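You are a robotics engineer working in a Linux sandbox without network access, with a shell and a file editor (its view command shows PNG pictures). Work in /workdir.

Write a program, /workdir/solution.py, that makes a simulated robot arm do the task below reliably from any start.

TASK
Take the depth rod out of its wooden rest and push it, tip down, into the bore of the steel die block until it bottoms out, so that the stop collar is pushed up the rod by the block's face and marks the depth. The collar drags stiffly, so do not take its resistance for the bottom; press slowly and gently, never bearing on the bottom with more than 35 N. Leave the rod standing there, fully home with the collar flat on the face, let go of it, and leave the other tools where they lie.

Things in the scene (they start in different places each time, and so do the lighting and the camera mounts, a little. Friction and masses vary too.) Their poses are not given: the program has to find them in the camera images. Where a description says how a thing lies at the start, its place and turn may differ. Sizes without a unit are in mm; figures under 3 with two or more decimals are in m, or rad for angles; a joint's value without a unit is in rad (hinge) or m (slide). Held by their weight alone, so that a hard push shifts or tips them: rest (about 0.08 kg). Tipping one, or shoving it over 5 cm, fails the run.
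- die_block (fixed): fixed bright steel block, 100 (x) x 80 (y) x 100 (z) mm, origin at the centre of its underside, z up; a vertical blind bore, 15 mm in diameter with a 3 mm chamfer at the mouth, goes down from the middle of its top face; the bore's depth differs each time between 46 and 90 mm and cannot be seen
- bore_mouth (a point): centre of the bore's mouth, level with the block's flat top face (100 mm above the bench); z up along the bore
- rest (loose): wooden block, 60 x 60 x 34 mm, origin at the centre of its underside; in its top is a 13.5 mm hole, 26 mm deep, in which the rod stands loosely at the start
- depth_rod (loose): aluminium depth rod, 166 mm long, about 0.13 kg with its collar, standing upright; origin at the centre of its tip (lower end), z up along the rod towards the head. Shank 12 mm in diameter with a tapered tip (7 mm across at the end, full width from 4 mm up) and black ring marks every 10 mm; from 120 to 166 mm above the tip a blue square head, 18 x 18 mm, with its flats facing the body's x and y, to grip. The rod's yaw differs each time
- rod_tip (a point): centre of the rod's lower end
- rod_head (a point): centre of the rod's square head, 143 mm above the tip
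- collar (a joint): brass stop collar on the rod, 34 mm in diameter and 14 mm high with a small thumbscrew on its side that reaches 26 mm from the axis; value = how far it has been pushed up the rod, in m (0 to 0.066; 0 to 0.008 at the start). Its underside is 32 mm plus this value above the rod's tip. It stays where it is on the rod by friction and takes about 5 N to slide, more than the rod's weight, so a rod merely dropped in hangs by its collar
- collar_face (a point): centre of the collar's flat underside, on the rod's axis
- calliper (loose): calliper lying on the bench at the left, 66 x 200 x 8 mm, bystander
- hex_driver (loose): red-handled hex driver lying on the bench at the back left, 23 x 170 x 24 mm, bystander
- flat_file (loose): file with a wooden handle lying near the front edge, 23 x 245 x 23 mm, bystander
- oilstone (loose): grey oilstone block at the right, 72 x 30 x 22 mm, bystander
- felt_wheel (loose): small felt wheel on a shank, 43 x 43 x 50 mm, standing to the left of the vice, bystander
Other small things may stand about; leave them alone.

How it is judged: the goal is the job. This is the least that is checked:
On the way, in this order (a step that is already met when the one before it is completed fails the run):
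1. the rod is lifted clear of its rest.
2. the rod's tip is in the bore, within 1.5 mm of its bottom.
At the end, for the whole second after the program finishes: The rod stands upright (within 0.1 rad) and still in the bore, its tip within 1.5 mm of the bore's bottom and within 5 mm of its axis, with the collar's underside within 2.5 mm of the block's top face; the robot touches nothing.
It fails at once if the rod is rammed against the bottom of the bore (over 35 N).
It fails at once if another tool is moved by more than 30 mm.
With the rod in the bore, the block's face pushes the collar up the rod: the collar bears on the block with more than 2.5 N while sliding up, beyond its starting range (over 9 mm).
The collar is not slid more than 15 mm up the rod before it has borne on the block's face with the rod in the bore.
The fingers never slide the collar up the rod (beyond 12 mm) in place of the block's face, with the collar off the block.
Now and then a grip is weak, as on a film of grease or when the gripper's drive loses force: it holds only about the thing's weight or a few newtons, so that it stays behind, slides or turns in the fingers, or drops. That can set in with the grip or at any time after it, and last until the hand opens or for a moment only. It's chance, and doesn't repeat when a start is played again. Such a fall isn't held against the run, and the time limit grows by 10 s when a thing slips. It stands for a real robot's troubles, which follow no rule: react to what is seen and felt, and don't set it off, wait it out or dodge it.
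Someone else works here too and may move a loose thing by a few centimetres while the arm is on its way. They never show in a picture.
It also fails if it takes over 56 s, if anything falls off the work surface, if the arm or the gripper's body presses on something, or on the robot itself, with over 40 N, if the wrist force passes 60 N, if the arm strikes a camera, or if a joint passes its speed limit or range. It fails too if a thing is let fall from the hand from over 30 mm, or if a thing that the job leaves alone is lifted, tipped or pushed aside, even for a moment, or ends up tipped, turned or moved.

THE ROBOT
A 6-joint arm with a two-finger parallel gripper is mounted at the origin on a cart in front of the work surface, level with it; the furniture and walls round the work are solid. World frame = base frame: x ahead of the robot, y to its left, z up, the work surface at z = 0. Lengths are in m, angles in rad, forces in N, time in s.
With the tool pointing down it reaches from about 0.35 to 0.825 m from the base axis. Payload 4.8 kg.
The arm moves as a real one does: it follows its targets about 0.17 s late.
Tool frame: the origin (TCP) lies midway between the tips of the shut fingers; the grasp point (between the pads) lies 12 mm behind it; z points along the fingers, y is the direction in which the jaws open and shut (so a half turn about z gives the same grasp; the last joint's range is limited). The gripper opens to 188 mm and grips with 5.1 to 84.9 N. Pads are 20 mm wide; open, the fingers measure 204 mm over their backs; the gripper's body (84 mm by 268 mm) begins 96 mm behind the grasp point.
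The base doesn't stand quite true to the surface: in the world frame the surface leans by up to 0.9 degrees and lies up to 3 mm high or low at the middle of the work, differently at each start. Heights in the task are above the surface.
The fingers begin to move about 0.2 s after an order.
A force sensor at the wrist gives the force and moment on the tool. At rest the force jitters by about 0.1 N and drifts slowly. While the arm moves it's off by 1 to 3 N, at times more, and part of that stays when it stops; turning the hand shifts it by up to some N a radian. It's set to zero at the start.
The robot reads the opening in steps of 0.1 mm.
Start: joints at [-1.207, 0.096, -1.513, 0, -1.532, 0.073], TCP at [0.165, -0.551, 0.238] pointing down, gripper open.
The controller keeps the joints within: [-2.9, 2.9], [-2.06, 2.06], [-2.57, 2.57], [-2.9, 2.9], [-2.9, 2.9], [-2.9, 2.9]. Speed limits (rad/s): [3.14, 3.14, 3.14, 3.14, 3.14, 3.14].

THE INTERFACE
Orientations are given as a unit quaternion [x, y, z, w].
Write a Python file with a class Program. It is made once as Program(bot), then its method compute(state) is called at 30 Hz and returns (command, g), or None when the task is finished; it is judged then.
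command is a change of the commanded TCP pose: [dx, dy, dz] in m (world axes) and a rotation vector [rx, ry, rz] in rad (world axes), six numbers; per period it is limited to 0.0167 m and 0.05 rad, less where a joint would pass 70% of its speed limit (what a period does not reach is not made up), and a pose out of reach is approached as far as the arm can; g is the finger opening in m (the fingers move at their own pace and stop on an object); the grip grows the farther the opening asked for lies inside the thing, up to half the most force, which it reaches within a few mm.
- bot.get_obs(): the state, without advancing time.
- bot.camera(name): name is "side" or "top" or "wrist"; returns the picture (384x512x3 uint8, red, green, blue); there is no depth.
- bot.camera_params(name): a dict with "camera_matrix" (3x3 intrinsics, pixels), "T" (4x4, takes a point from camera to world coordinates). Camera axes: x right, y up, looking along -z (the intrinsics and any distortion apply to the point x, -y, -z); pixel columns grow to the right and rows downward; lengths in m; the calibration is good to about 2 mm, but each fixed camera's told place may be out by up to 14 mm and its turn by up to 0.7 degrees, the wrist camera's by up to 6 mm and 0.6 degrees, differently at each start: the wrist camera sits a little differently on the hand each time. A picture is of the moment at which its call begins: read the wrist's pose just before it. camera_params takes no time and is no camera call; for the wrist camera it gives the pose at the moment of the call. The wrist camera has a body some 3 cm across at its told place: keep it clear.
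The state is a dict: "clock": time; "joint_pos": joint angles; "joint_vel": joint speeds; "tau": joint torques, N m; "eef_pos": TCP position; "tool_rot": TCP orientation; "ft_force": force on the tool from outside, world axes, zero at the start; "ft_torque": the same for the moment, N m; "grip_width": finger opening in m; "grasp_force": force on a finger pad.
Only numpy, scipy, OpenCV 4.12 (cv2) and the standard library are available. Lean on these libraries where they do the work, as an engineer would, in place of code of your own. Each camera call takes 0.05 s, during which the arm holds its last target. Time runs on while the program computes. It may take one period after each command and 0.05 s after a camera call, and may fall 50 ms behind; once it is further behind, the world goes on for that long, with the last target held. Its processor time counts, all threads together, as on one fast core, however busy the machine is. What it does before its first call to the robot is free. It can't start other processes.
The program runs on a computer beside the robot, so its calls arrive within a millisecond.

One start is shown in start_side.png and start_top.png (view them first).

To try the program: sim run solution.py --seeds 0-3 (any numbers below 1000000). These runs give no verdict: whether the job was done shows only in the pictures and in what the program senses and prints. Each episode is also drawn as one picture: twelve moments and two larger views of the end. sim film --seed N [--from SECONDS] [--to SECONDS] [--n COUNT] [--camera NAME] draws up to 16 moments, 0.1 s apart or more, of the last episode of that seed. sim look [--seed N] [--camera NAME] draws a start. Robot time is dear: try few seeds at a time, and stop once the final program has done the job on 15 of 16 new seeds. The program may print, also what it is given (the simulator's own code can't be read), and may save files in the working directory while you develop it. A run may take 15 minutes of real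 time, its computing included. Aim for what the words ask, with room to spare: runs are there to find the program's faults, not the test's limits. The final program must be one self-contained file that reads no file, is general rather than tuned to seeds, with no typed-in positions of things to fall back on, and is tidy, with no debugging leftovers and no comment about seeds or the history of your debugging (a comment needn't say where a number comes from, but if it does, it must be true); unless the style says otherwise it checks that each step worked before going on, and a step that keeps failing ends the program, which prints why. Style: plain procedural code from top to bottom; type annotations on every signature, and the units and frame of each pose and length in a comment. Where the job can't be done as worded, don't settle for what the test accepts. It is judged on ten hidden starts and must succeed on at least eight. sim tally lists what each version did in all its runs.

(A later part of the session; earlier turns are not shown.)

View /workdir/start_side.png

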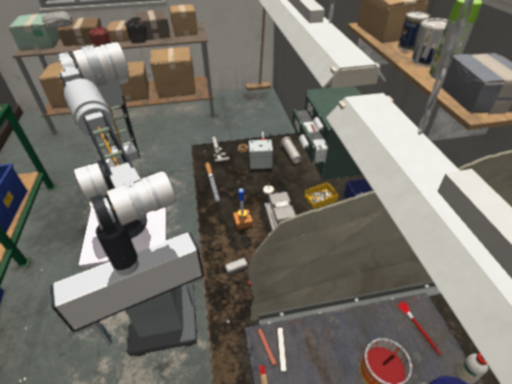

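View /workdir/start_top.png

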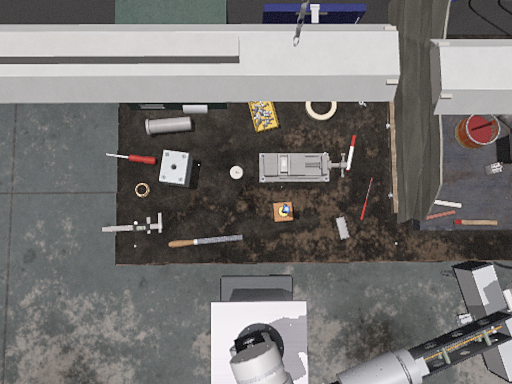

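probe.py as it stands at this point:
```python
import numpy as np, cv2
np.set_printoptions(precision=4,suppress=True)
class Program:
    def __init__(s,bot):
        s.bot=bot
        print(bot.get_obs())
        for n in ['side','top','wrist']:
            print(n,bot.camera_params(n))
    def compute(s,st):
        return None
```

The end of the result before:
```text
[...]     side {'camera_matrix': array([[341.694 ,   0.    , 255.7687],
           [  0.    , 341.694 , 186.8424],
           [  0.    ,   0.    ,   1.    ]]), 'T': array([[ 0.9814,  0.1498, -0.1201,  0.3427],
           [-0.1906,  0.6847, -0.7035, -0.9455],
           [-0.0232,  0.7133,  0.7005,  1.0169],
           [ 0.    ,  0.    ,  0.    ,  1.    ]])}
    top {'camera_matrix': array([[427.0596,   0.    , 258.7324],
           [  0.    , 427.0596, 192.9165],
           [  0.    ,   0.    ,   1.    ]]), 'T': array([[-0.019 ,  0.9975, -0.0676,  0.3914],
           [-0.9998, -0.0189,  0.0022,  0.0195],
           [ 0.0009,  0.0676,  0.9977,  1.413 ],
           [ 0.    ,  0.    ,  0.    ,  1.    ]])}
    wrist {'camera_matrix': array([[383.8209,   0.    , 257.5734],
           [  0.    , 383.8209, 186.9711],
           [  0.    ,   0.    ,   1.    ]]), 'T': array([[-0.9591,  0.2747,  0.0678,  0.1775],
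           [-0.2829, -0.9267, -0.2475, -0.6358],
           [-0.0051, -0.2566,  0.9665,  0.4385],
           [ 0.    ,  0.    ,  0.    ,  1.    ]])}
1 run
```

```bash
cd /workdir; python -c "
import cv2,numpy as np
ims=[cv2.imread(f'pics/look_{i}.png') for i in range(1,9)]
print([i.shape for i in ims])
c=[cv2.resize(i[80:290,90:410],None,fx=2.4,fy=2.4,interpolation=cv2.INTER_CUBIC) for i in ims[:6]]
cv2.imwrite('m.png',np.vstack([np.hstack(c[i:i+2]) for i in (0,2,4)]))
cv2.imwrite('m2.png',np.hstack(ims[6:]))
"
```

View /workdir/m.png

View /workdir/m2.png

```text
[(384, 512, 3), (384, 512, 3), (384, 512, 3), (384, 512, 3), (384, 512, 3), (384, 512, 3), (384, 512, 3), (384, 512, 3)]
```

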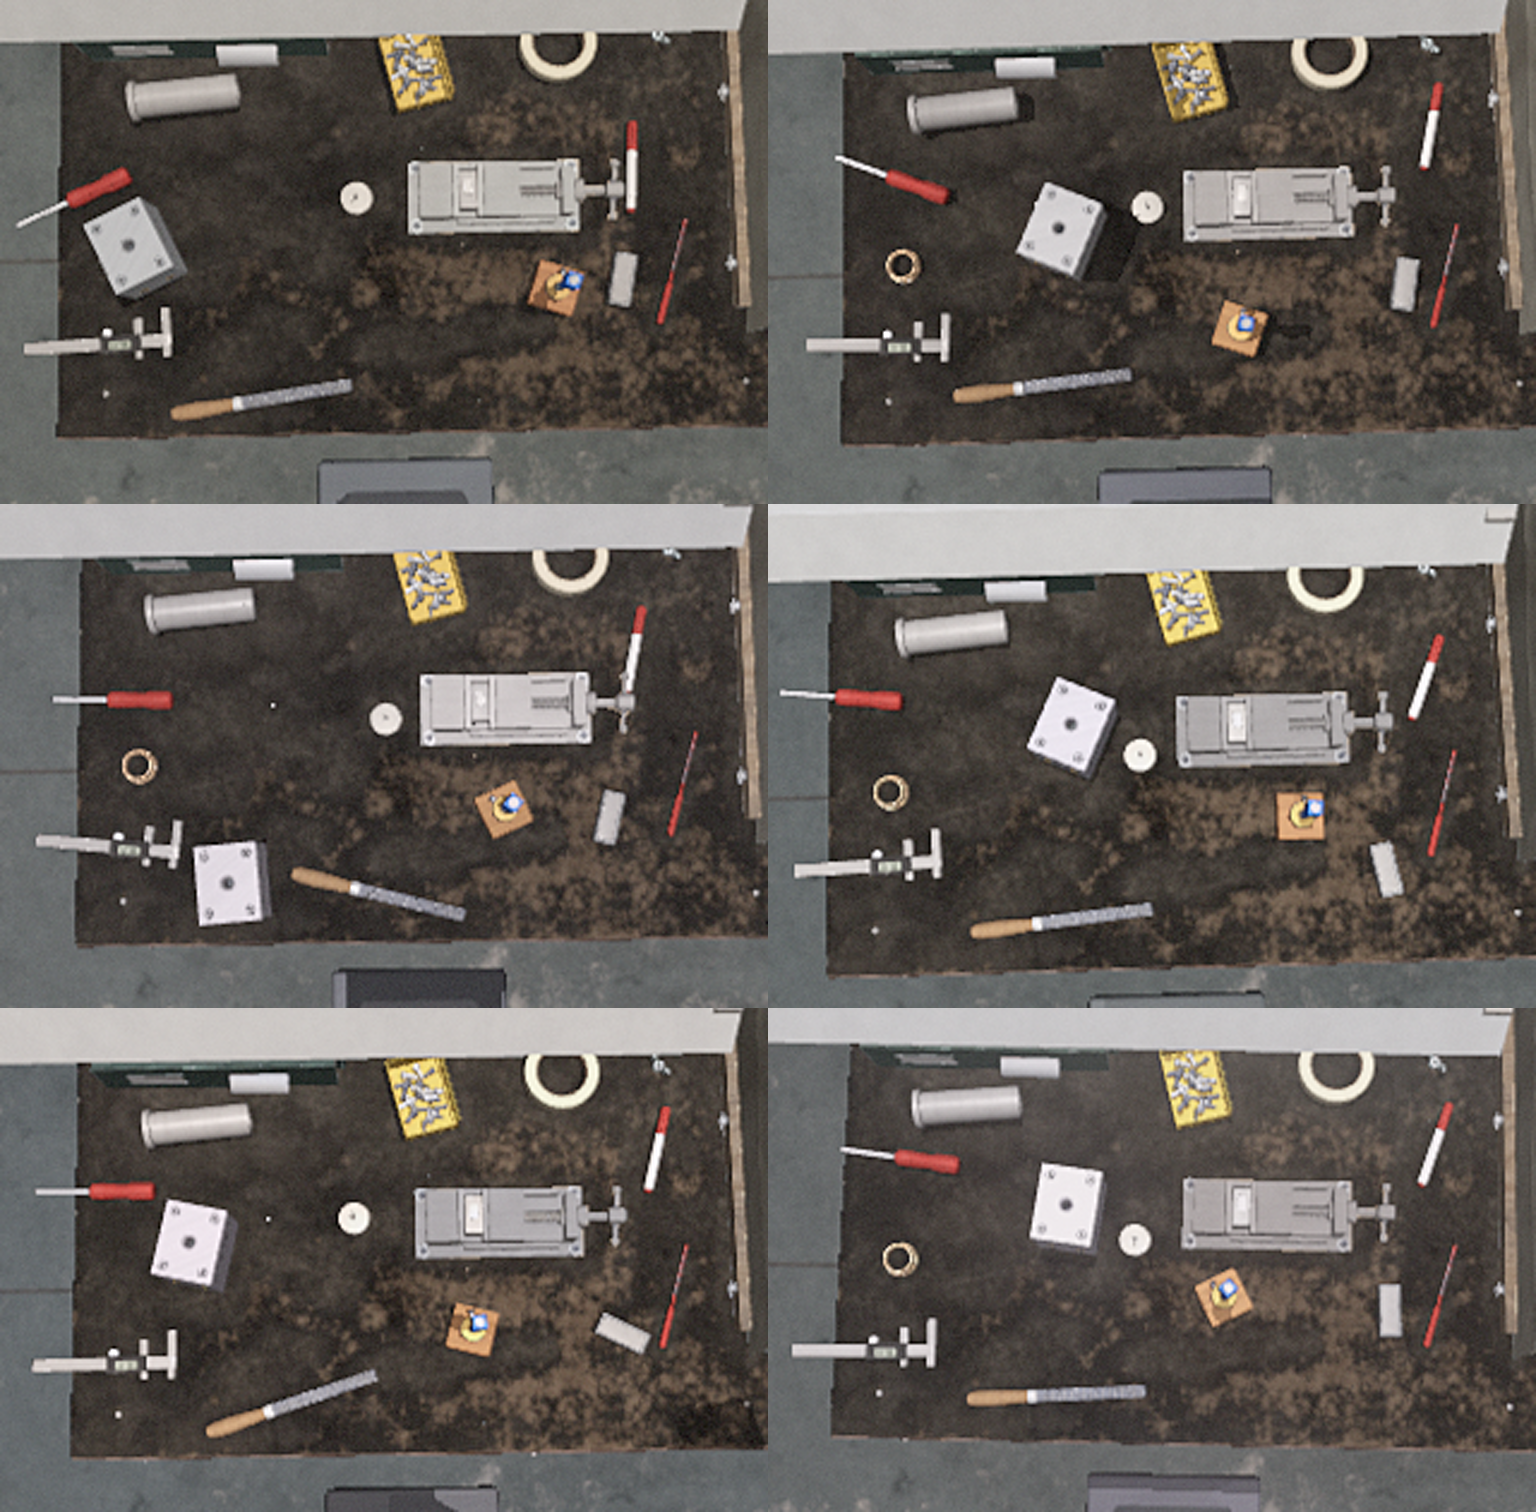

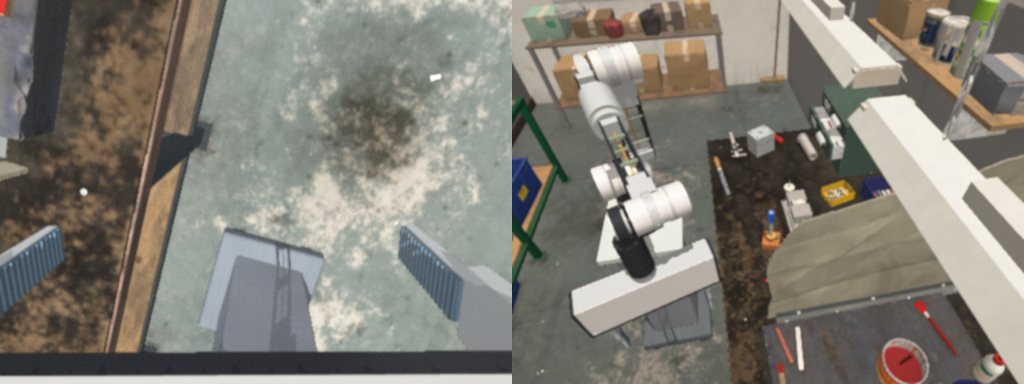

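```bash
cd /workdir; python -c "
import cv2,numpy as np
a=cv2.imread('pics/look_1.png');b=cv2.imread('pics/look_8.png')
cv2.imwrite('m.png',np.vstack([cv2.resize(i,None,fx=2,fy=2,interpolation=cv2.INTER_CUBIC) for i in (a,b)]))
"
```

View /workdir/m.png

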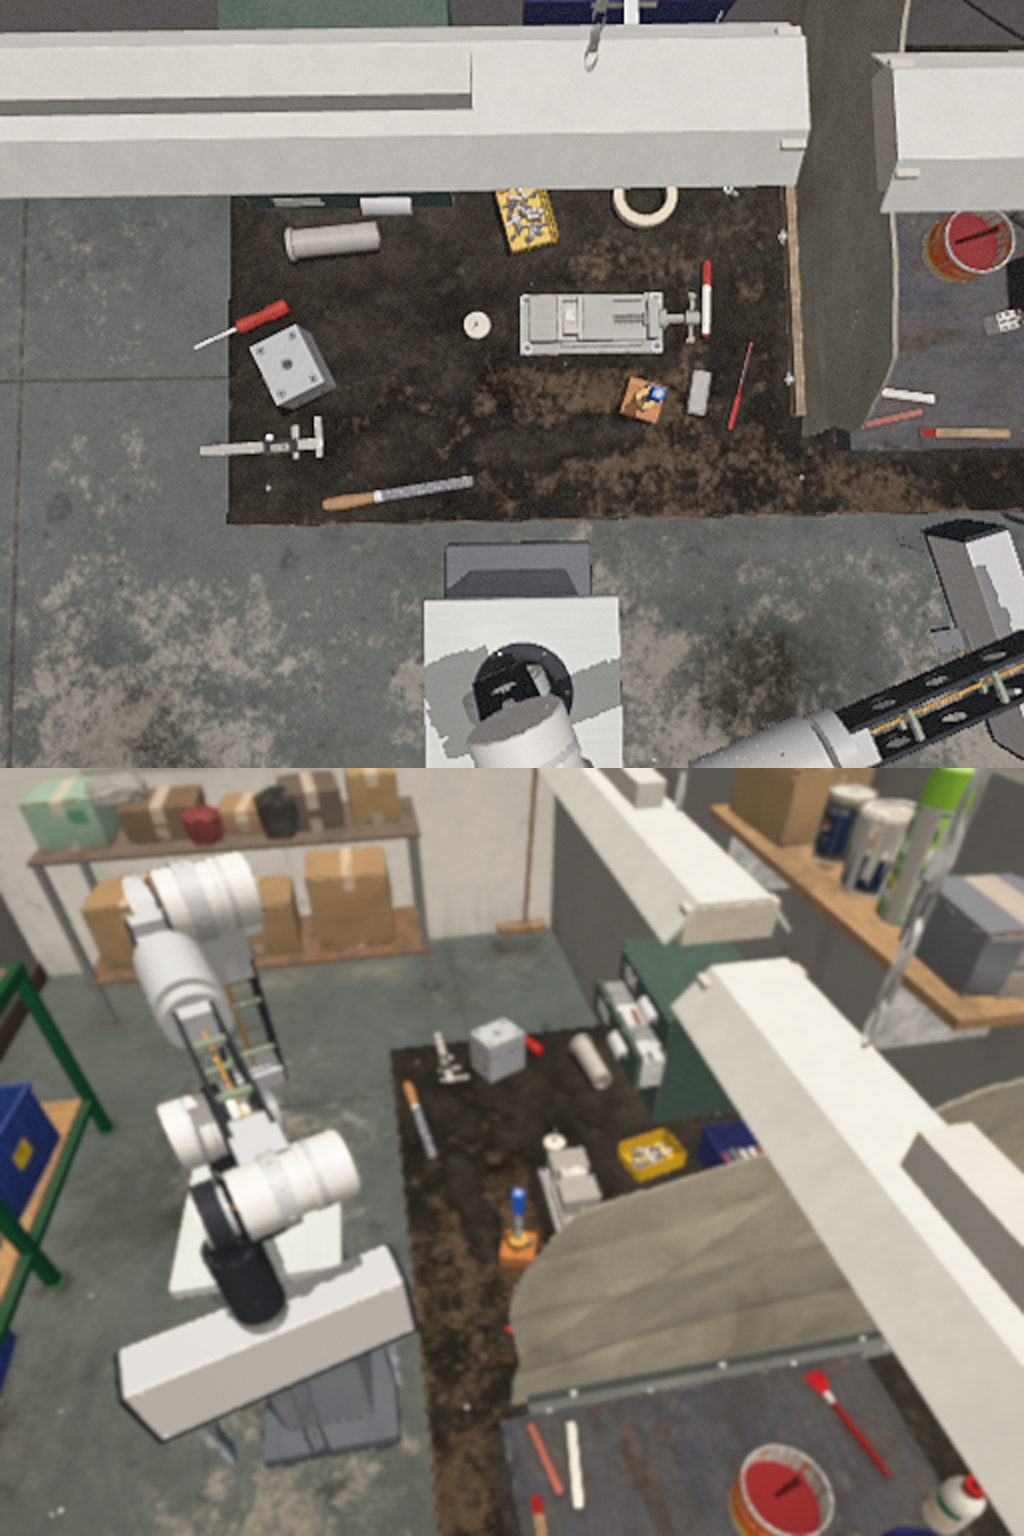

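```bash
cd /workdir; cat > tri.py <<'E'
import numpy as np
Ks=np.array([[341.694,0,255.77],[0,341.694,186.84],[0,0,1]]);Ts=np.array([[ 0.9814,  0.1498, -0.1201,  0.3427],[-0.1906,  0.6847, -0.7035, -0.9455],[-0.0232,  0.7133,  0.7005,  1.0169]])
Kt=np.array([[427.06,0,258.73],[0,427.06,192.9],[0,0,1]]);Tt=np.array([[-0.019 ,  0.9975, -0.0676,  0.3914],[-0.9998, -0.0189,  0.0022,  0.0195],[ 0.0009,  0.0676,  0.9977,  1.413 ]])
def ray(K,T,u,v):
    d=np.linalg.solve(K,[u,v,1])*[1,-1,-1];d=T[:,:3]@d;return T[:,3],d/np.linalg.norm(d)
def tri(a,b):
    r=[ray(Kt,Tt,a[0]/2,a[1]/2),ray(Ks,Ts,b[0]/2,(b[1]-768)/2)]
    A=sum(np.eye(3)-np.outer(d,d) for o,d in r);B=sum((np.eye(3)-np.outer(d,d))@o for o,d in r)
    p=np.linalg.solve(A,B);print(p.round(3),np.linalg.norm(np.cross(p-r[0][0],r[0][1])).round(4))
tri((797,186),(668,943));tri((883,210),(672,1005));tri((287,364),(500,1029));tri((657,393),(518,1192));tri((803,432),(515,1400));tri((892,375),(560,1228));tri((228,523),(391,1050))
E
python tri.py
```

```text
[ 0.643 -0.256  0.614] 0.0115
[ 0.621 -0.346  0.591] 0.0082
[0.536 0.376 0.078] 0.0132
[ 0.471 -0.191  0.145] 0.0085
[ 0.409 -0.465 -0.032] 0.0074
[ 0.475 -0.447  0.362] 0.0083
[ 0.276  0.506 -0.034] 0.0087
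```

```bash
cd /workdir; mkdir -p d; cat > probe.py <<'E'
import numpy as np, cv2, pickle, time
from scipy.spatial.transform import Rotation as Ro
np.set_printoptions(precision=4,suppress=True)
def down(yaw): return Ro.from_euler('z',yaw)*Ro.from_euler('x',np.pi)
def proj(K,T,P):
    c=(P-T[:3,3])@T[:3,:3]*[1,-1,-1]; u=c@K.T; return u[...,:2]/u[...,2:]
def rect(im,K,T,x0,y0,nx,ny,s,z):
    g=np.stack(np.meshgrid(x0+s*np.arange(nx),y0+s*np.arange(ny),[z]),-1)[:,:,0]
    return cv2.remap(im,proj(K,T,g).astype(np.float32),None,cv2.INTER_LINEAR)
class Program:
    def __init__(s,bot):
        s.bot=bot; s.g=s.run(); s.log=[]; s.shots=[]; s.w=0.188
    def compute(s,st):
        s.st=st; s.log.append((dict(st),getattr(s,'p',np.zeros(3)).copy()))
        try: return next(s.g)
        except StopIteration:
            pickle.dump((s.log,s.shots),open(f'd/p_{s.tag}.pkl','wb')); return None
    def shot(s,n,lab):
        o=s.bot.get_obs(); c=s.bot.camera_params(n); im=s.bot.camera(n); s.shots.append((lab,n,o,c,im)); return im,c['camera_matrix'],c['T']
    def move(s,p,yaw,v=0.3,settle=12):
        p=np.array(p);p0=s.p.copy();R0=s.R;rv=(down(yaw)*R0.inv()).as_rotvec()
        n=int(30*max(1.57*np.linalg.norm(p-p0)/v,1.57*np.linalg.norm(rv)/1.3,0.4))
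        a=np.diff((1-np.cos(np.linspace(0,np.pi,n+1)))/2)
        for k in a:
            s.p=s.p+k*(p-p0); yield np.r_[k*(p-p0),k*rv],s.w
        s.R=down(yaw)
        for i in range(settle): yield np.zeros(6),s.w
        print(round(s.st['clock'],2),'err',(s.st['eef_pos']-p)*1e3,(Ro.from_quat(s.st['tool_rot'])*s.R.inv()).as_rotvec(),s.st['ft_force'],s.st['joint_pos'])
    def run(s):
        s.p=s.st['eef_pos'].copy(); s.R=Ro.from_quat(s.st['tool_rot'])
        im,K,T=s.shot('top','t'); s.shot('side','s')
        r=rect(im,K,T,0.2,-0.4,220,400,0.0025,0.1).min(2).astype(np.float32)
        best=(-1,)
        for a in np.arange(0,np.pi,0.13):
            X,Y=np.meshgrid(*[np.arange(-28,29)*2.5]*2);u=X*np.cos(a)+Y*np.sin(a);v=-X*np.sin(a)+Y*np.cos(a)
            t=((abs(u)<50)&(abs(v)<40)&(np.hypot(u,v)>8)).astype(np.float32)
            m=cv2.minMaxLoc(cv2.matchTemplate(r,t,cv2.TM_CCOEFF_NORMED))
            best=max(best,(m[1],m[3],a))
        b=np.array([0.2,-0.4])+(np.array(best[1])+28)*0.0025
        r=rect(im,K,T,0.2,-0.4,220,400,0.0025,0.16).astype(np.float32)
        m=cv2.minMaxLoc(cv2.GaussianBlur(r[...,2]-r[...,0],(0,0),2.5)[:,:170]); h=np.array([0.2,-0.4])+np.array(m[3])*0.0025
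        print(best,b,m,h); s.tag=f'{int(b[0]*1000)}_{int(b[1]*1000)}'
        yield from s.move([0.28,-0.32,0.29],-0.8,settle=0)
        az=np.arctan2(h[1],h[0])
        yield from s.move([*h,0.27],az); s.shot('wrist','rod');s.shot('side','rod')
        ab=np.arctan2(b[1],b[0])
        for dy,z in ((0,.2),(1.4,.16),(0,.13),(-1.4,.16)):
            yield from s.move([*b,z+0.06*(dy==0 and z>.15)],ab+dy); s.shot('wrist','blk')
        yield from s.move([*b,0.26],ab,settle=0)
        yield from s.move([*h,0.26],az-1,settle=0)
        s.w=0.06
        for dy,z in ((-1,.21),(0,.2),(1,.21)):
            yield from s.move([*h,z],az+dy); s.shot('wrist','rod')
        s.shot('top','rod')
        s.w=0.018
        for i in range(30): yield np.zeros(6),s.w
        s.shot('wrist','fing')
E
sim run probe.py --seeds 3-4; ls d
```

```text
seed 3: ran (22.48 s)
  peaks (forces smoothed over 0.04 s; joint_speed as a share of its limit): {'wrist_N': 2.58, 'joint_speed': 0.42}
  printed:
    (0.9149567484855652, (36, 227), np.float64(0.13)) [0.36   0.2375] (-103.08348083496094, 29.023937225341797, (157, 287), (101, 110)) [ 0.4525 -0.125 ]
    1.47 err [-6.5184 -8.7351  2.3412] [-0.0037 -0.0017 -0.0178] [ 0.7947  0.3232 -0.1293] [-0.7775 -0.2901 -1.7725 -0.0014 -1.6554  0.0402]
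    3.2 err [-4.6085 -0.5581  3.1008] [-0.0059  0.0005 -0.0028] [ 0.0342 -0.1721 -0.5074] [-0.1784 -0.1915 -1.7272 -0.0059 -1.6053  0.0937]
    5.63 err [-4.4505  0.1837  3.0184] [-0.0023 -0.0027 -0.0031] [ 0.0579 -0.3787 -0.4149] [ 0.6905 -0.2918 -1.8288 -0.0036 -1.604   0.1102]
    7.75 err [-3.6729  0.7066  3.9224] [ 0.0033 -0.005  -0.0005] [-0.1351 -0.3688 -0.3747] [ 0.6877 -0.278  -2.0028 -0.0006 -1.4109 -1.2949]
    9.87 err [-3.8561 -0.2095  3.1117] [-0.0021 -0.0029 -0.0059] [-0.2804 -0.0535 -0.2718] [ 0.6888 -0.2587 -2.0459 -0.0036 -1.3535  0.1123]
    11.98 err [-4.6578  0.362   1.9288] [-0.0059  0.0029  0.    ] [ 0.1608  0.2681 -0.7678] [ 0.6904 -0.2677 -1.9985 -0.0027 -1.4169  1.5076]
    13.7 err [-4.0178  0.1011  0.0142] [-0.0008 -0.0022 -0.0415] [-0.6367 -0.2248 -0.1982] [ 0.6883 -0.2916 -1.8341 -0.002  -1.598   0.1465]
    15.93 err [-8.3122  3.6919  3.8231] [-0.0036  0.0046  0.0194] [ 0.3246 -0.9981 -0.1391] [-0.172  -0.2001 -1.7517 -0.0043 -1.5938  1.078 ]
    16.73 err [-3.9196 -0.4503  3.6903] [-0.0032  0.0032 -0.0039] [-0.1186 -0.2442 -0.5907] [-0.1796 -0.1833 -1.8307 -0.0038 -1.4968  1.094 ]
    18.38 err [-4.1658  0.002   2.2786] [-0.0033  0.0014 -0.0025] [ 0.318  -0.5156 -0.0114] [-0.179  -0.1833 -1.852  -0.0035 -1.4737  0.0933]
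    20.03 err [-4.1429  0.9068  2.0299] [-0.0028 -0.0026 -0.0009] [-0.3558  0.2628 -0.0754] [-0.178  -0.19   -1.8394 -0.0023 -1.4891 -0.9074]
seed 4: ran (21.78 s)
  peaks (forces smoothed over 0.04 s; joint_speed as a share of its limit): {'wrist_N': 3.31, 'joint_speed': 0.42}
  printed:
    (0.9555824398994446, (128, 186), np.float64(2.73)) [0.59  0.135] (-112.04873657226562, 37.94255065917969, (168, 303), (106, 95)) [ 0.465  -0.1625]
    1.47 err [-2.9487 -7.032   4.0129] [-0.0021 -0.0001 -0.0055] [ 2.1543  2.393  -2.4433] [-0.7688 -0.2849 -1.7652 -0.0015 -1.6597  0.0366]
    3.13 err [ 0.7526 -1.7739  6.2302] [-0.0078 -0.0065  0.0032] [ 0.3126  0.275  -1.319 ] [-0.2497 -0.1234 -1.661  -0.006  -1.5958  0.0831]
    5.3 err [ 1.1066 -0.9683  6.263 ] [-0.0009 -0.009   0.0035] [ 0.7014  0.3744 -1.6828] [ 0.2943  0.1687 -1.3824 -0.0035 -1.582   0.0657]
    7.42 err [ 0.6285 -0.7713  7.0108] [ 0.0066 -0.0031  0.006 ] [ 1.1418  0.8758 -1.608 ] [ 0.2893  0.1901 -1.5431  0.0056 -1.4036 -1.3426]
    9.53 err [ 0.7614 -1.5224  6.1952] [-0.0013 -0.0075  0.0012] [ 0.6406  0.0955 -1.0234] [ 0.2935  0.2027 -1.588  -0.0035 -1.344   0.0681]
    11.65 err [ 0.4108 -1.0921  4.4097] [-0.0095  0.0029  0.0048] [ 0.531   0.3974 -1.8076] [ 0.2973  0.1993 -1.5388 -0.0084 -1.409   1.469 ]
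    13.37 err [ 1.0136 -0.9391  3.5031] [-0.0056 -0.0097 -0.0303] [ 0.1961  0.9849 -1.2543] [ 0.2973  0.1689 -1.3879 -0.0083 -1.5773  0.1026]
    15.23 err [3.993  3.5604 8.7284] [-0.0075 -0.0025  0.032 ] [ 0.3477 -1.0496 -1.3614] [-0.2371 -0.1168 -1.669  -0.0066 -1.5851  1.0669]
    16.03 err [ 0.7555 -1.6026  7.1867] [-0.0086  0.0007  0.0026] [-0.0343  0.1183 -1.5514] [-0.2474 -0.1138 -1.7626 -0.0085 -1.4914  1.0868]
    17.68 err [ 0.9376 -0.6802  5.076 ] [-0.0067 -0.0031  0.0073] [ 0.8908  0.6106 -1.3552] [-0.2476 -0.1143 -1.7854 -0.0058 -1.4658  0.0819]
    19.33 err [ 0.513  -1.0646  5.3252] [ 0.0016 -0.0077  0.0035] [ 0.8769  0.0327 -1.4702] [-0.2555 -0.119  -1.7696  0.0035 -1.4839 -0.9231]
seed 3 drawn, picture: /workdir/pics/film_3_3.png
seed 4 drawn, picture: /workdir/pics/film_3_4.png
2 run
p_360_237.pkl
p_590_135.pkl
```

```bash
cd /workdir; python -c "
import cv2,numpy as np,pickle
for k,f in enumerate(['d/p_360_237.pkl','d/p_590_135.pkl']):
  log,sh=pickle.load(open(f,'rb'))
  ims=[s[4][...,::-1] for s in sh[2:]]
  ims+= [np.zeros_like(ims[0])]*(12-len(ims))
  cv2.imwrite(f'm{k}.png',np.vstack([np.hstack(ims[i:i+3]) for i in range(0,12,3)]))
"
```

View /workdir/m0.png

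View /workdir/m1.png

View /workdir/pics/film_3_4.png

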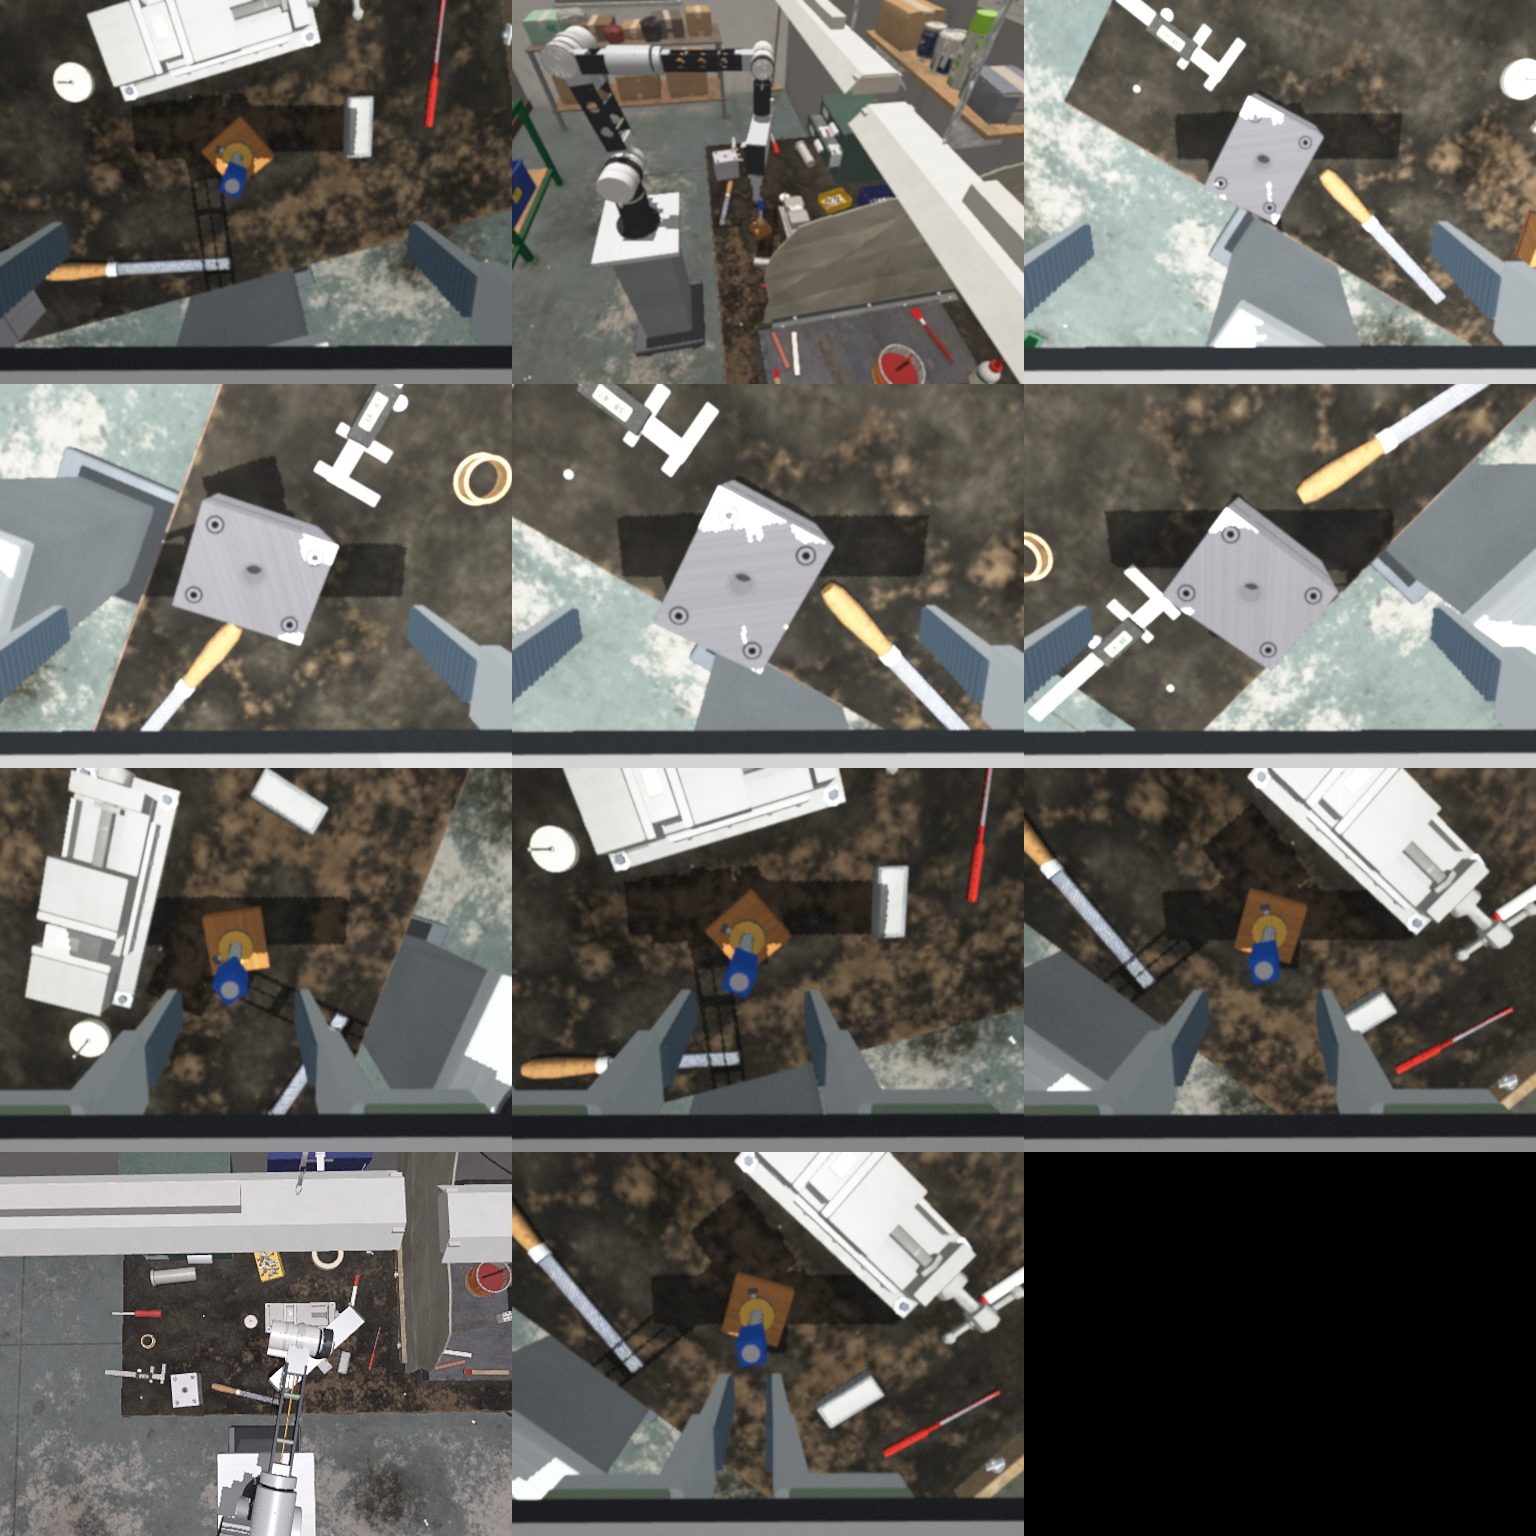

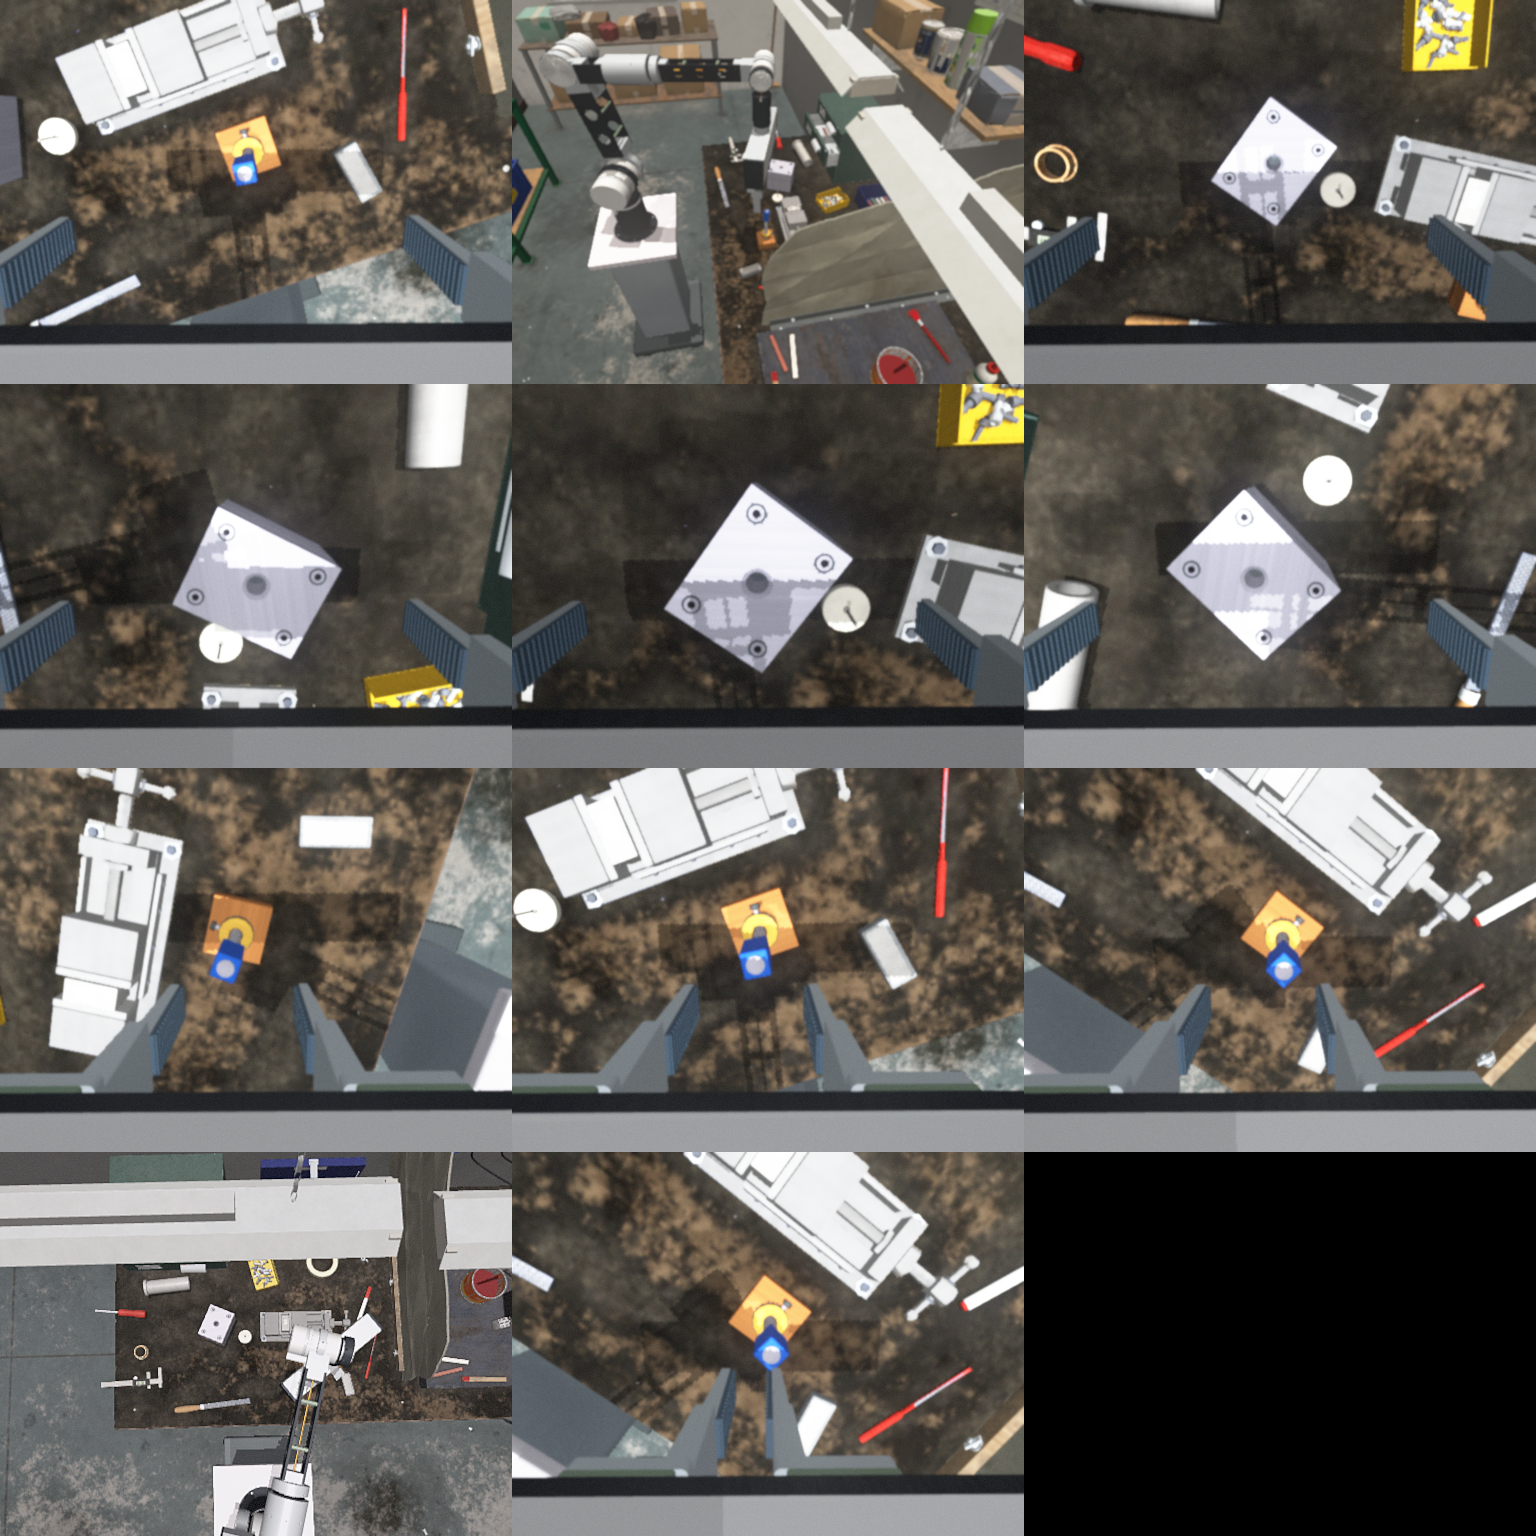

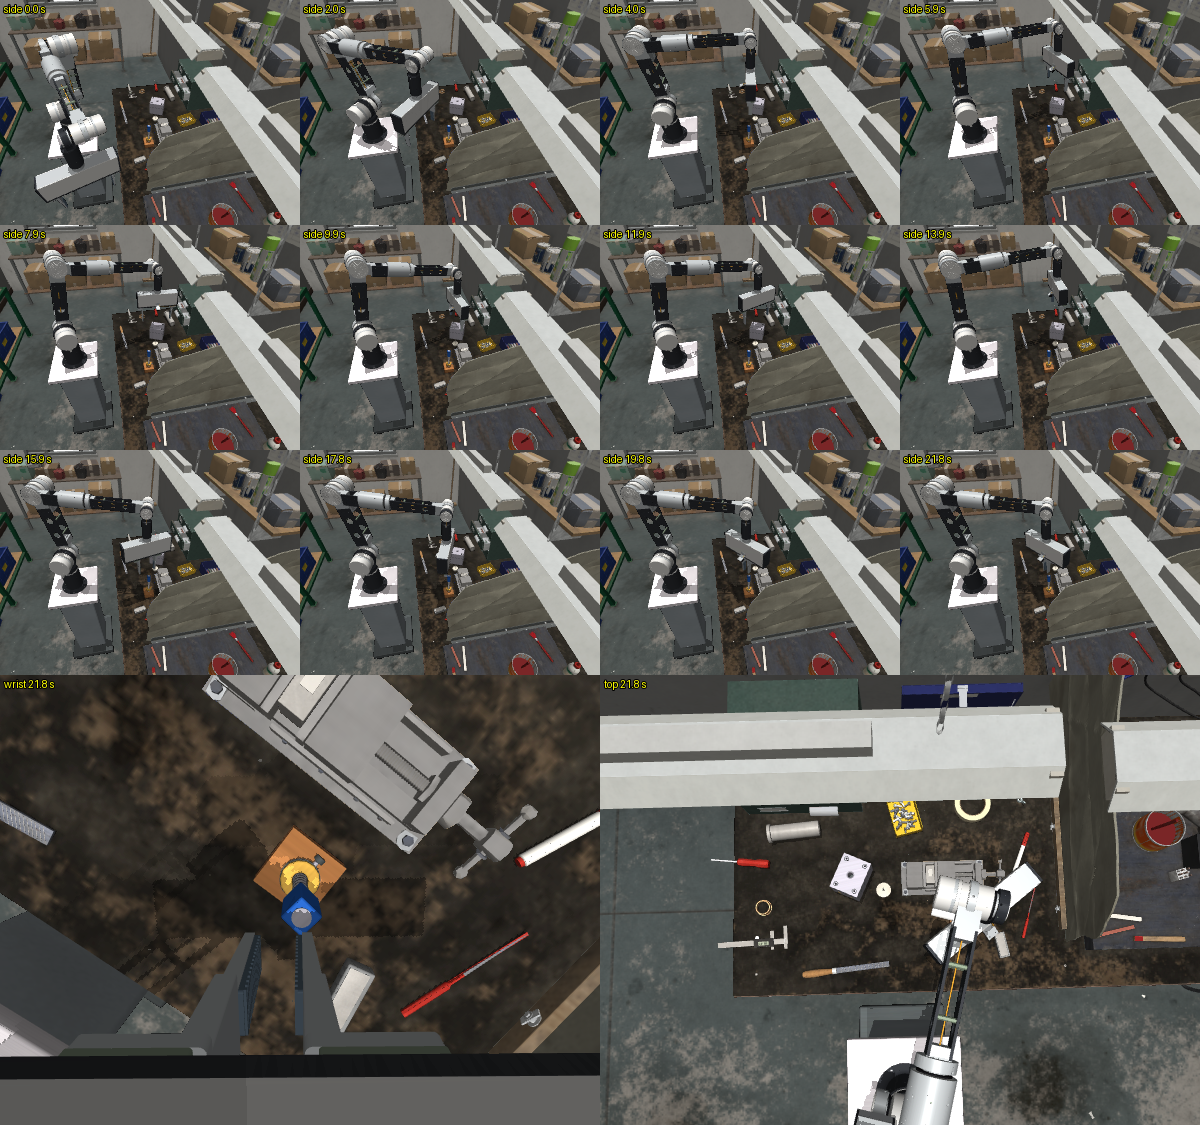

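```bash
cd /workdir; cat > z.py <<'E'
import cv2,numpy as np,pickle
from probe import *
rows=[];rows2=[]
for k,(f,b,h) in enumerate([('d/p_360_237.pkl',(.36,.2375),(.4525,-.125)),('d/p_590_135.pkl',(.59,.135),(.465,-.1625))]):
  log,sh=pickle.load(open(f,'rb'))
  rows.append(np.hstack([rect(s[4],s[3]['camera_matrix'],s[3]['T'],b[0]-.08,b[1]-.08,400,400,.0004,.1) for s in sh if s[0]=='blk']))
  rows2.append(np.hstack([cv2.resize(s[4][130:230,205:285],None,fx=5,fy=5,interpolation=cv2.INTER_CUBIC) for s in sh if s[0]=='rod' and s[1]=='wrist']))
  s=sh[2];R=Ro.from_quat(s[2]['tool_rot']);print(R.inv().apply(s[3]['T'][:3,3]-s[2]['eef_pos']),R.inv().as_matrix()@s[3]['T'][:3,:3],s[3]['camera_matrix'])
cv2.imwrite('m.png',np.vstack(rows+rows2)[...,::-1])
E
python z.py
```

View /workdir/m.png

```text
[ 0.0835  0.0106 -0.2034] [[ 0.0001  0.9669  0.2551]
 [ 1.     -0.0003  0.0006]
 [ 0.0006  0.2551 -0.9669]] [[383.8209   0.     257.5734]
 [  0.     383.8209 186.9711]
 [  0.       0.       1.    ]]
[ 0.0835  0.0107 -0.2033] [[ 0.0001  0.9669  0.2551]
 [ 1.     -0.0002  0.0006]
 [ 0.0007  0.2551 -0.9669]] [[383.8209   0.     257.5734]
 [  0.     383.8209 186.9711]
 [  0.       0.       1.    ]]
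```

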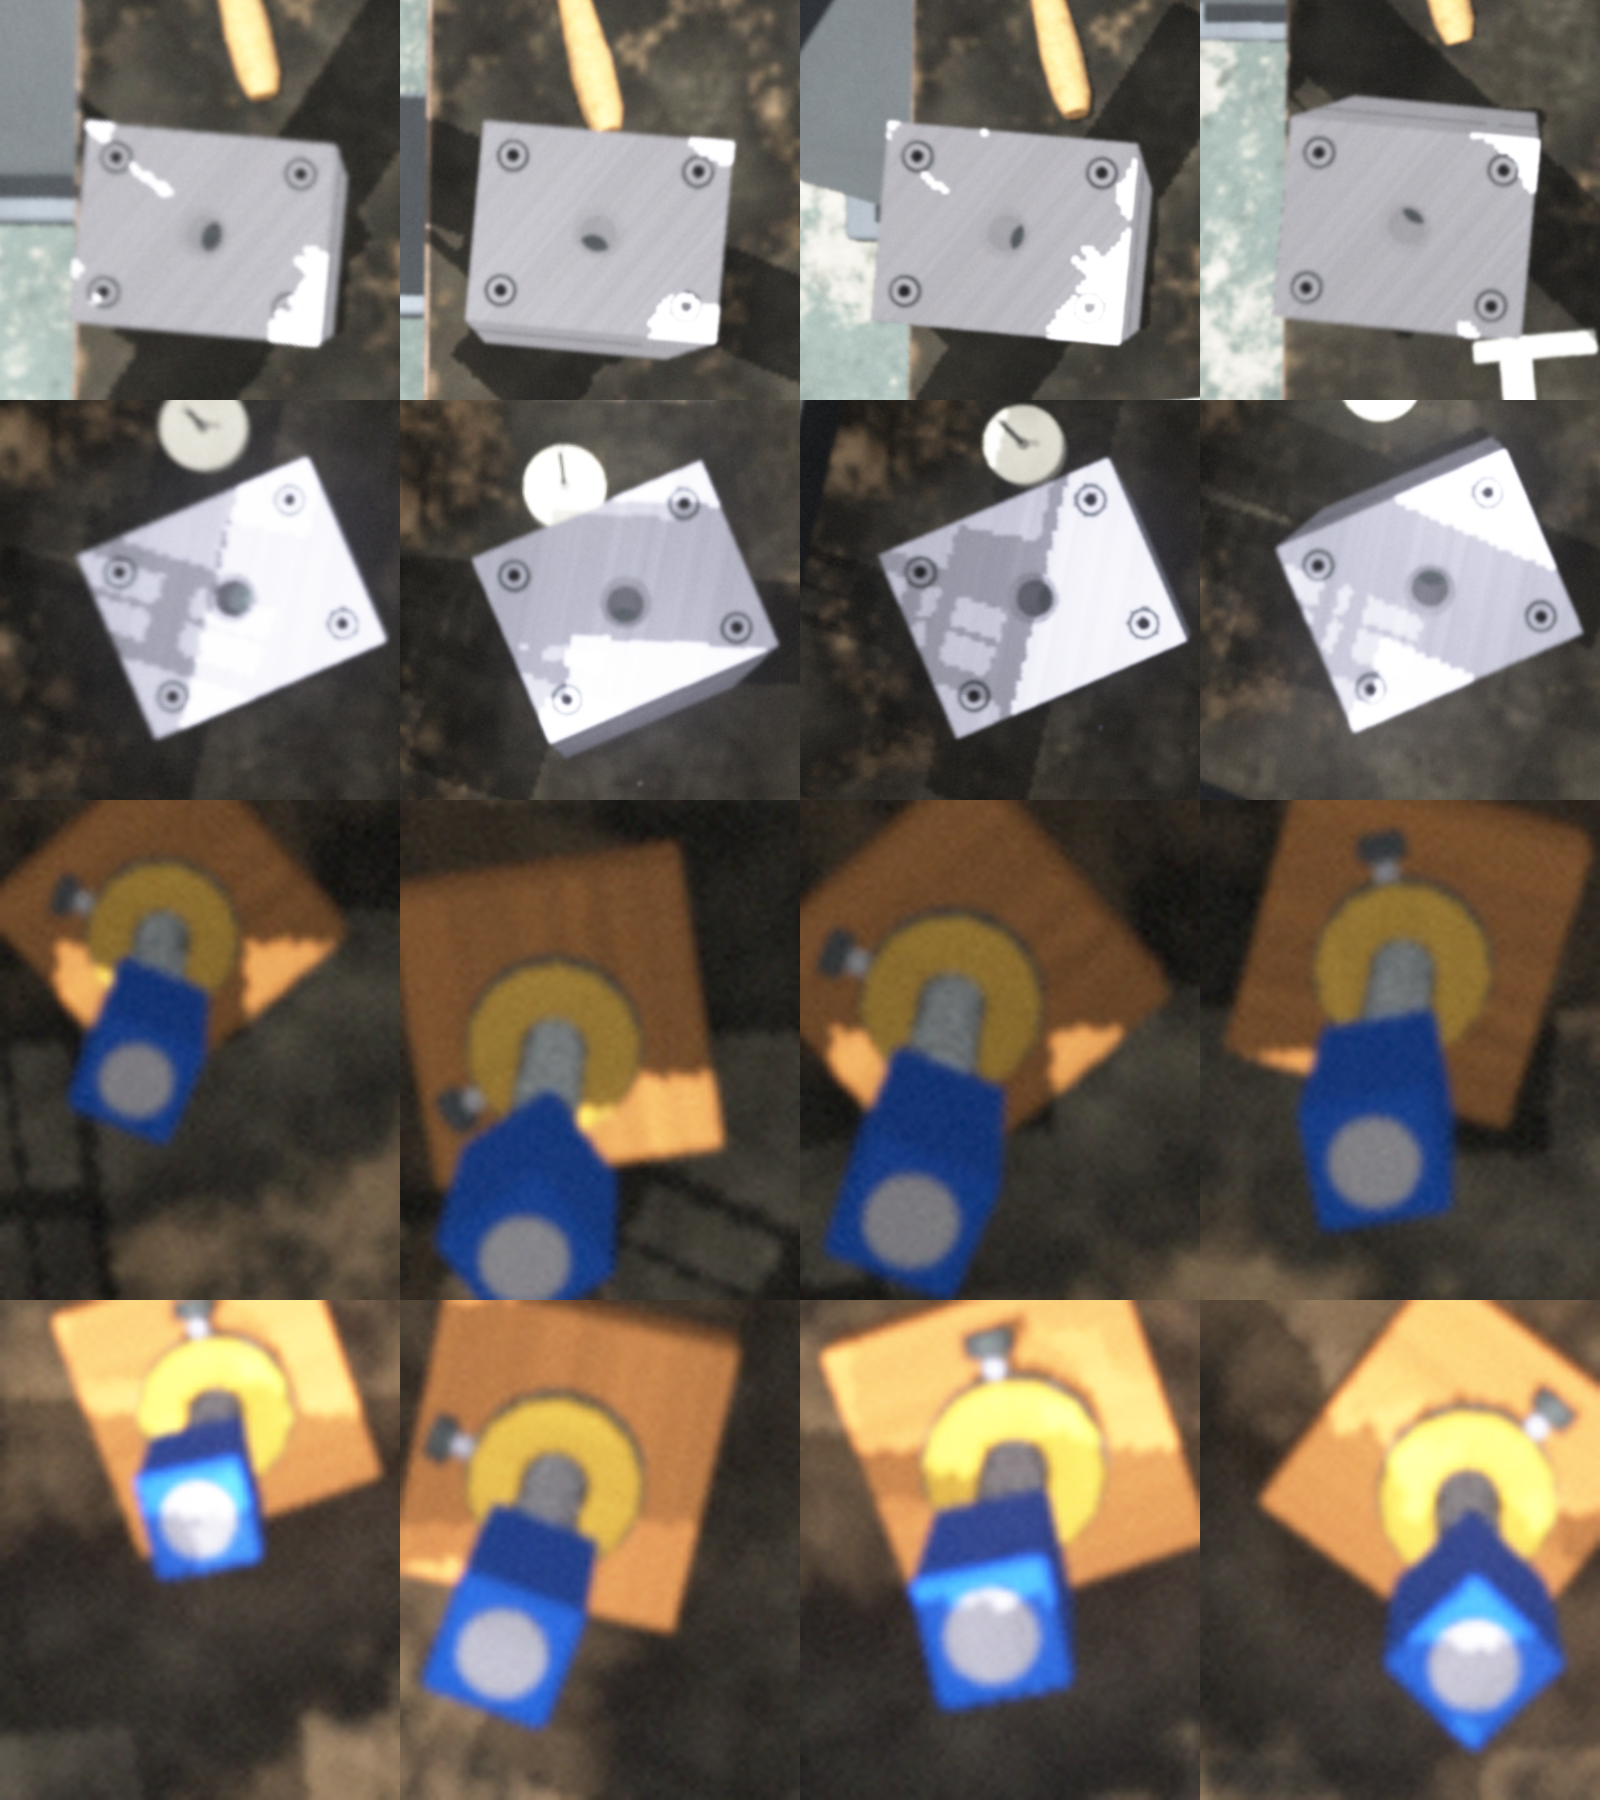

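```bash
cd /workdir; cat > ba.py <<'E'
import cv2,numpy as np,pickle,time
from probe import *
from scipy.optimize import least_squares
SC=np.array([[.037,.027],[-.037,.027],[-.037,-.027],[.037,-.027]])
def screws(im,K,T,b):
    s=.0005;n=320;o=np.array(b)-s*n/2
    g=rect(im,K,T,*o,n,n,s,.1).mean(2).astype(np.float32)
    r=np.hypot(*np.mgrid[-15:16,-15:16])*.5
    t=cv2.GaussianBlur((1-(r<2.4)-0.7*((r>5)&(r<6.3))).astype(np.float32),(0,0),1.2)
    m=cv2.copyMakeBorder(cv2.matchTemplate(g,t,cv2.TM_CCOEFF_NORMED),15,15,15,15,cv2.BORDER_CONSTANT)
    out=[]
    for i in range(6):
        _,v,_,(x,y)=cv2.minMaxLoc(m)
        dx=.5*(m[y,x-1]-m[y,x+1])/(m[y,x-1]+m[y,x+1]-2*v);dy=.5*(m[y-1,x]-m[y+1,x])/(m[y-1,x]+m[y+1,x]-2*v)
        out.append((*(o+s*np.array([x+dx,y+dy])),v));cv2.circle(m,(x,y),15,0,-1)
    return np.array(out)
for k,(f,b,yaw) in enumerate([('d/p_360_237.pkl',(.36,.2375),.1),('d/p_590_135.pkl',(.59,.135),2.73)]):
  log,sh=pickle.load(open(f,'rb'));V=[]
  for s in sh:
    if s[0]!='blk':continue
    K,T=s[3]['camera_matrix'],s[3]['T'];p=screws(s[4],K,T,b);print(p[:,2])
    e=Ro.from_euler('z',yaw).apply(np.c_[SC,np.zeros(4)])[:,:2]+b
    for i in range(4):
        d=np.linalg.norm(p[:,:2]-e[i],axis=1);j=d.argmin()
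        if d[j]<.02 and p[j,2]>.6:V.append((i,K,T,proj(K,T,np.r_[p[j,:2],.1])))
  def res(x):
    D=np.eye(4);D[:3,:3]=Ro.from_rotvec(x[3:6]).as_matrix();D[:3,3]=x[:3]
    P=Ro.from_euler('zyx',x[9:12]).apply(np.c_[SC*(1+x[13:15]),np.zeros(4)])+x[6:9]
    r=[proj(K@np.diag([1+x[12],1+x[12],1]),T@D,P[i])-u for i,K,T,u in V]
    return np.r_[np.ravel(r)/.3,x[:3]/.004,x[3:6]/.007,(x[8]-.1)/.003,x[10:12]/.01,x[12]/.005,x[13:15]/.01]
  r=least_squares(res,np.r_[np.zeros(6),b,.1,yaw,0,0,0,0,0],x_scale=.01);print(r.x,'\n',np.sqrt(np.diag(np.linalg.inv(r.jac.T@r.jac))),'\n',(r.fun[:2*len(V)]*.3).round(2))
E
python ba.py
```

```text
[0.9458 0.7821 0.7259 0.5006 0.4862 0.4723]
[0.9774 0.9678 0.8613 0.4975 0.4906 0.4457]
[0.9386 0.9353 0.9104 0.5468 0.5343 0.5278]
[0.9622 0.9471 0.9298 0.7767 0.5353 0.5189]
[-0.0005 -0.0013 -0.0007  0.0013 -0.0042 -0.0011  0.3605  0.2492  0.1001
  0.0928 -0.0111  0.0001 -0.0001  0.0009  0.0019] 
 [0.0007 0.0009 0.0026 0.002  0.0023 0.0067 0.0001 0.0001 0.0025 0.0071
 0.0052 0.0063 0.0046 0.0059 0.006 ] 
 [-0.16  0.01  0.15 -0.12 -0.06  0.    0.05  0.04  0.09  0.07 -0.01  0.06
  0.01  0.02 -0.1   0.   -0.14 -0.01  0.26  0.05  0.02  0.06 -0.    0.19
 -0.09 -0.38]
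[0.9005 0.8648 0.8537 0.7116 0.5261 0.4912]
[0.9662 0.9574 0.7136 0.7007 0.5456 0.4621]
[0.9503 0.9373 0.8649 0.8219 0.5163 0.4482]
[0.9581 0.864  0.8474 0.6864 0.5441 0.4734]
[-0.0001 -0.0027  0.0002  0.0023 -0.0015 -0.0003  0.6004  0.1332  0.0995
  2.7388  0.0024 -0.0005 -0.0003  0.0026  0.0006] 
 [0.0007 0.0008 0.0026 0.0017 0.0021 0.0067 0.0001 0.0001 0.0025 0.0071
 0.0052 0.0059 0.0046 0.0057 0.0058] 
 [-0.06  0.04 -0.02 -0.08 -0.02 -0.01  0.12 -0.11 -0.03 -0.14 -0.05  0.26
 -0.1   0.05  0.07 -0.09  0.21 -0.14 -0.06 -0.14 -0.01  0.05 -0.09  0.19
  0.16  0.07 -0.1   0.01  0.18  0.02 -0.2   0.01]
```

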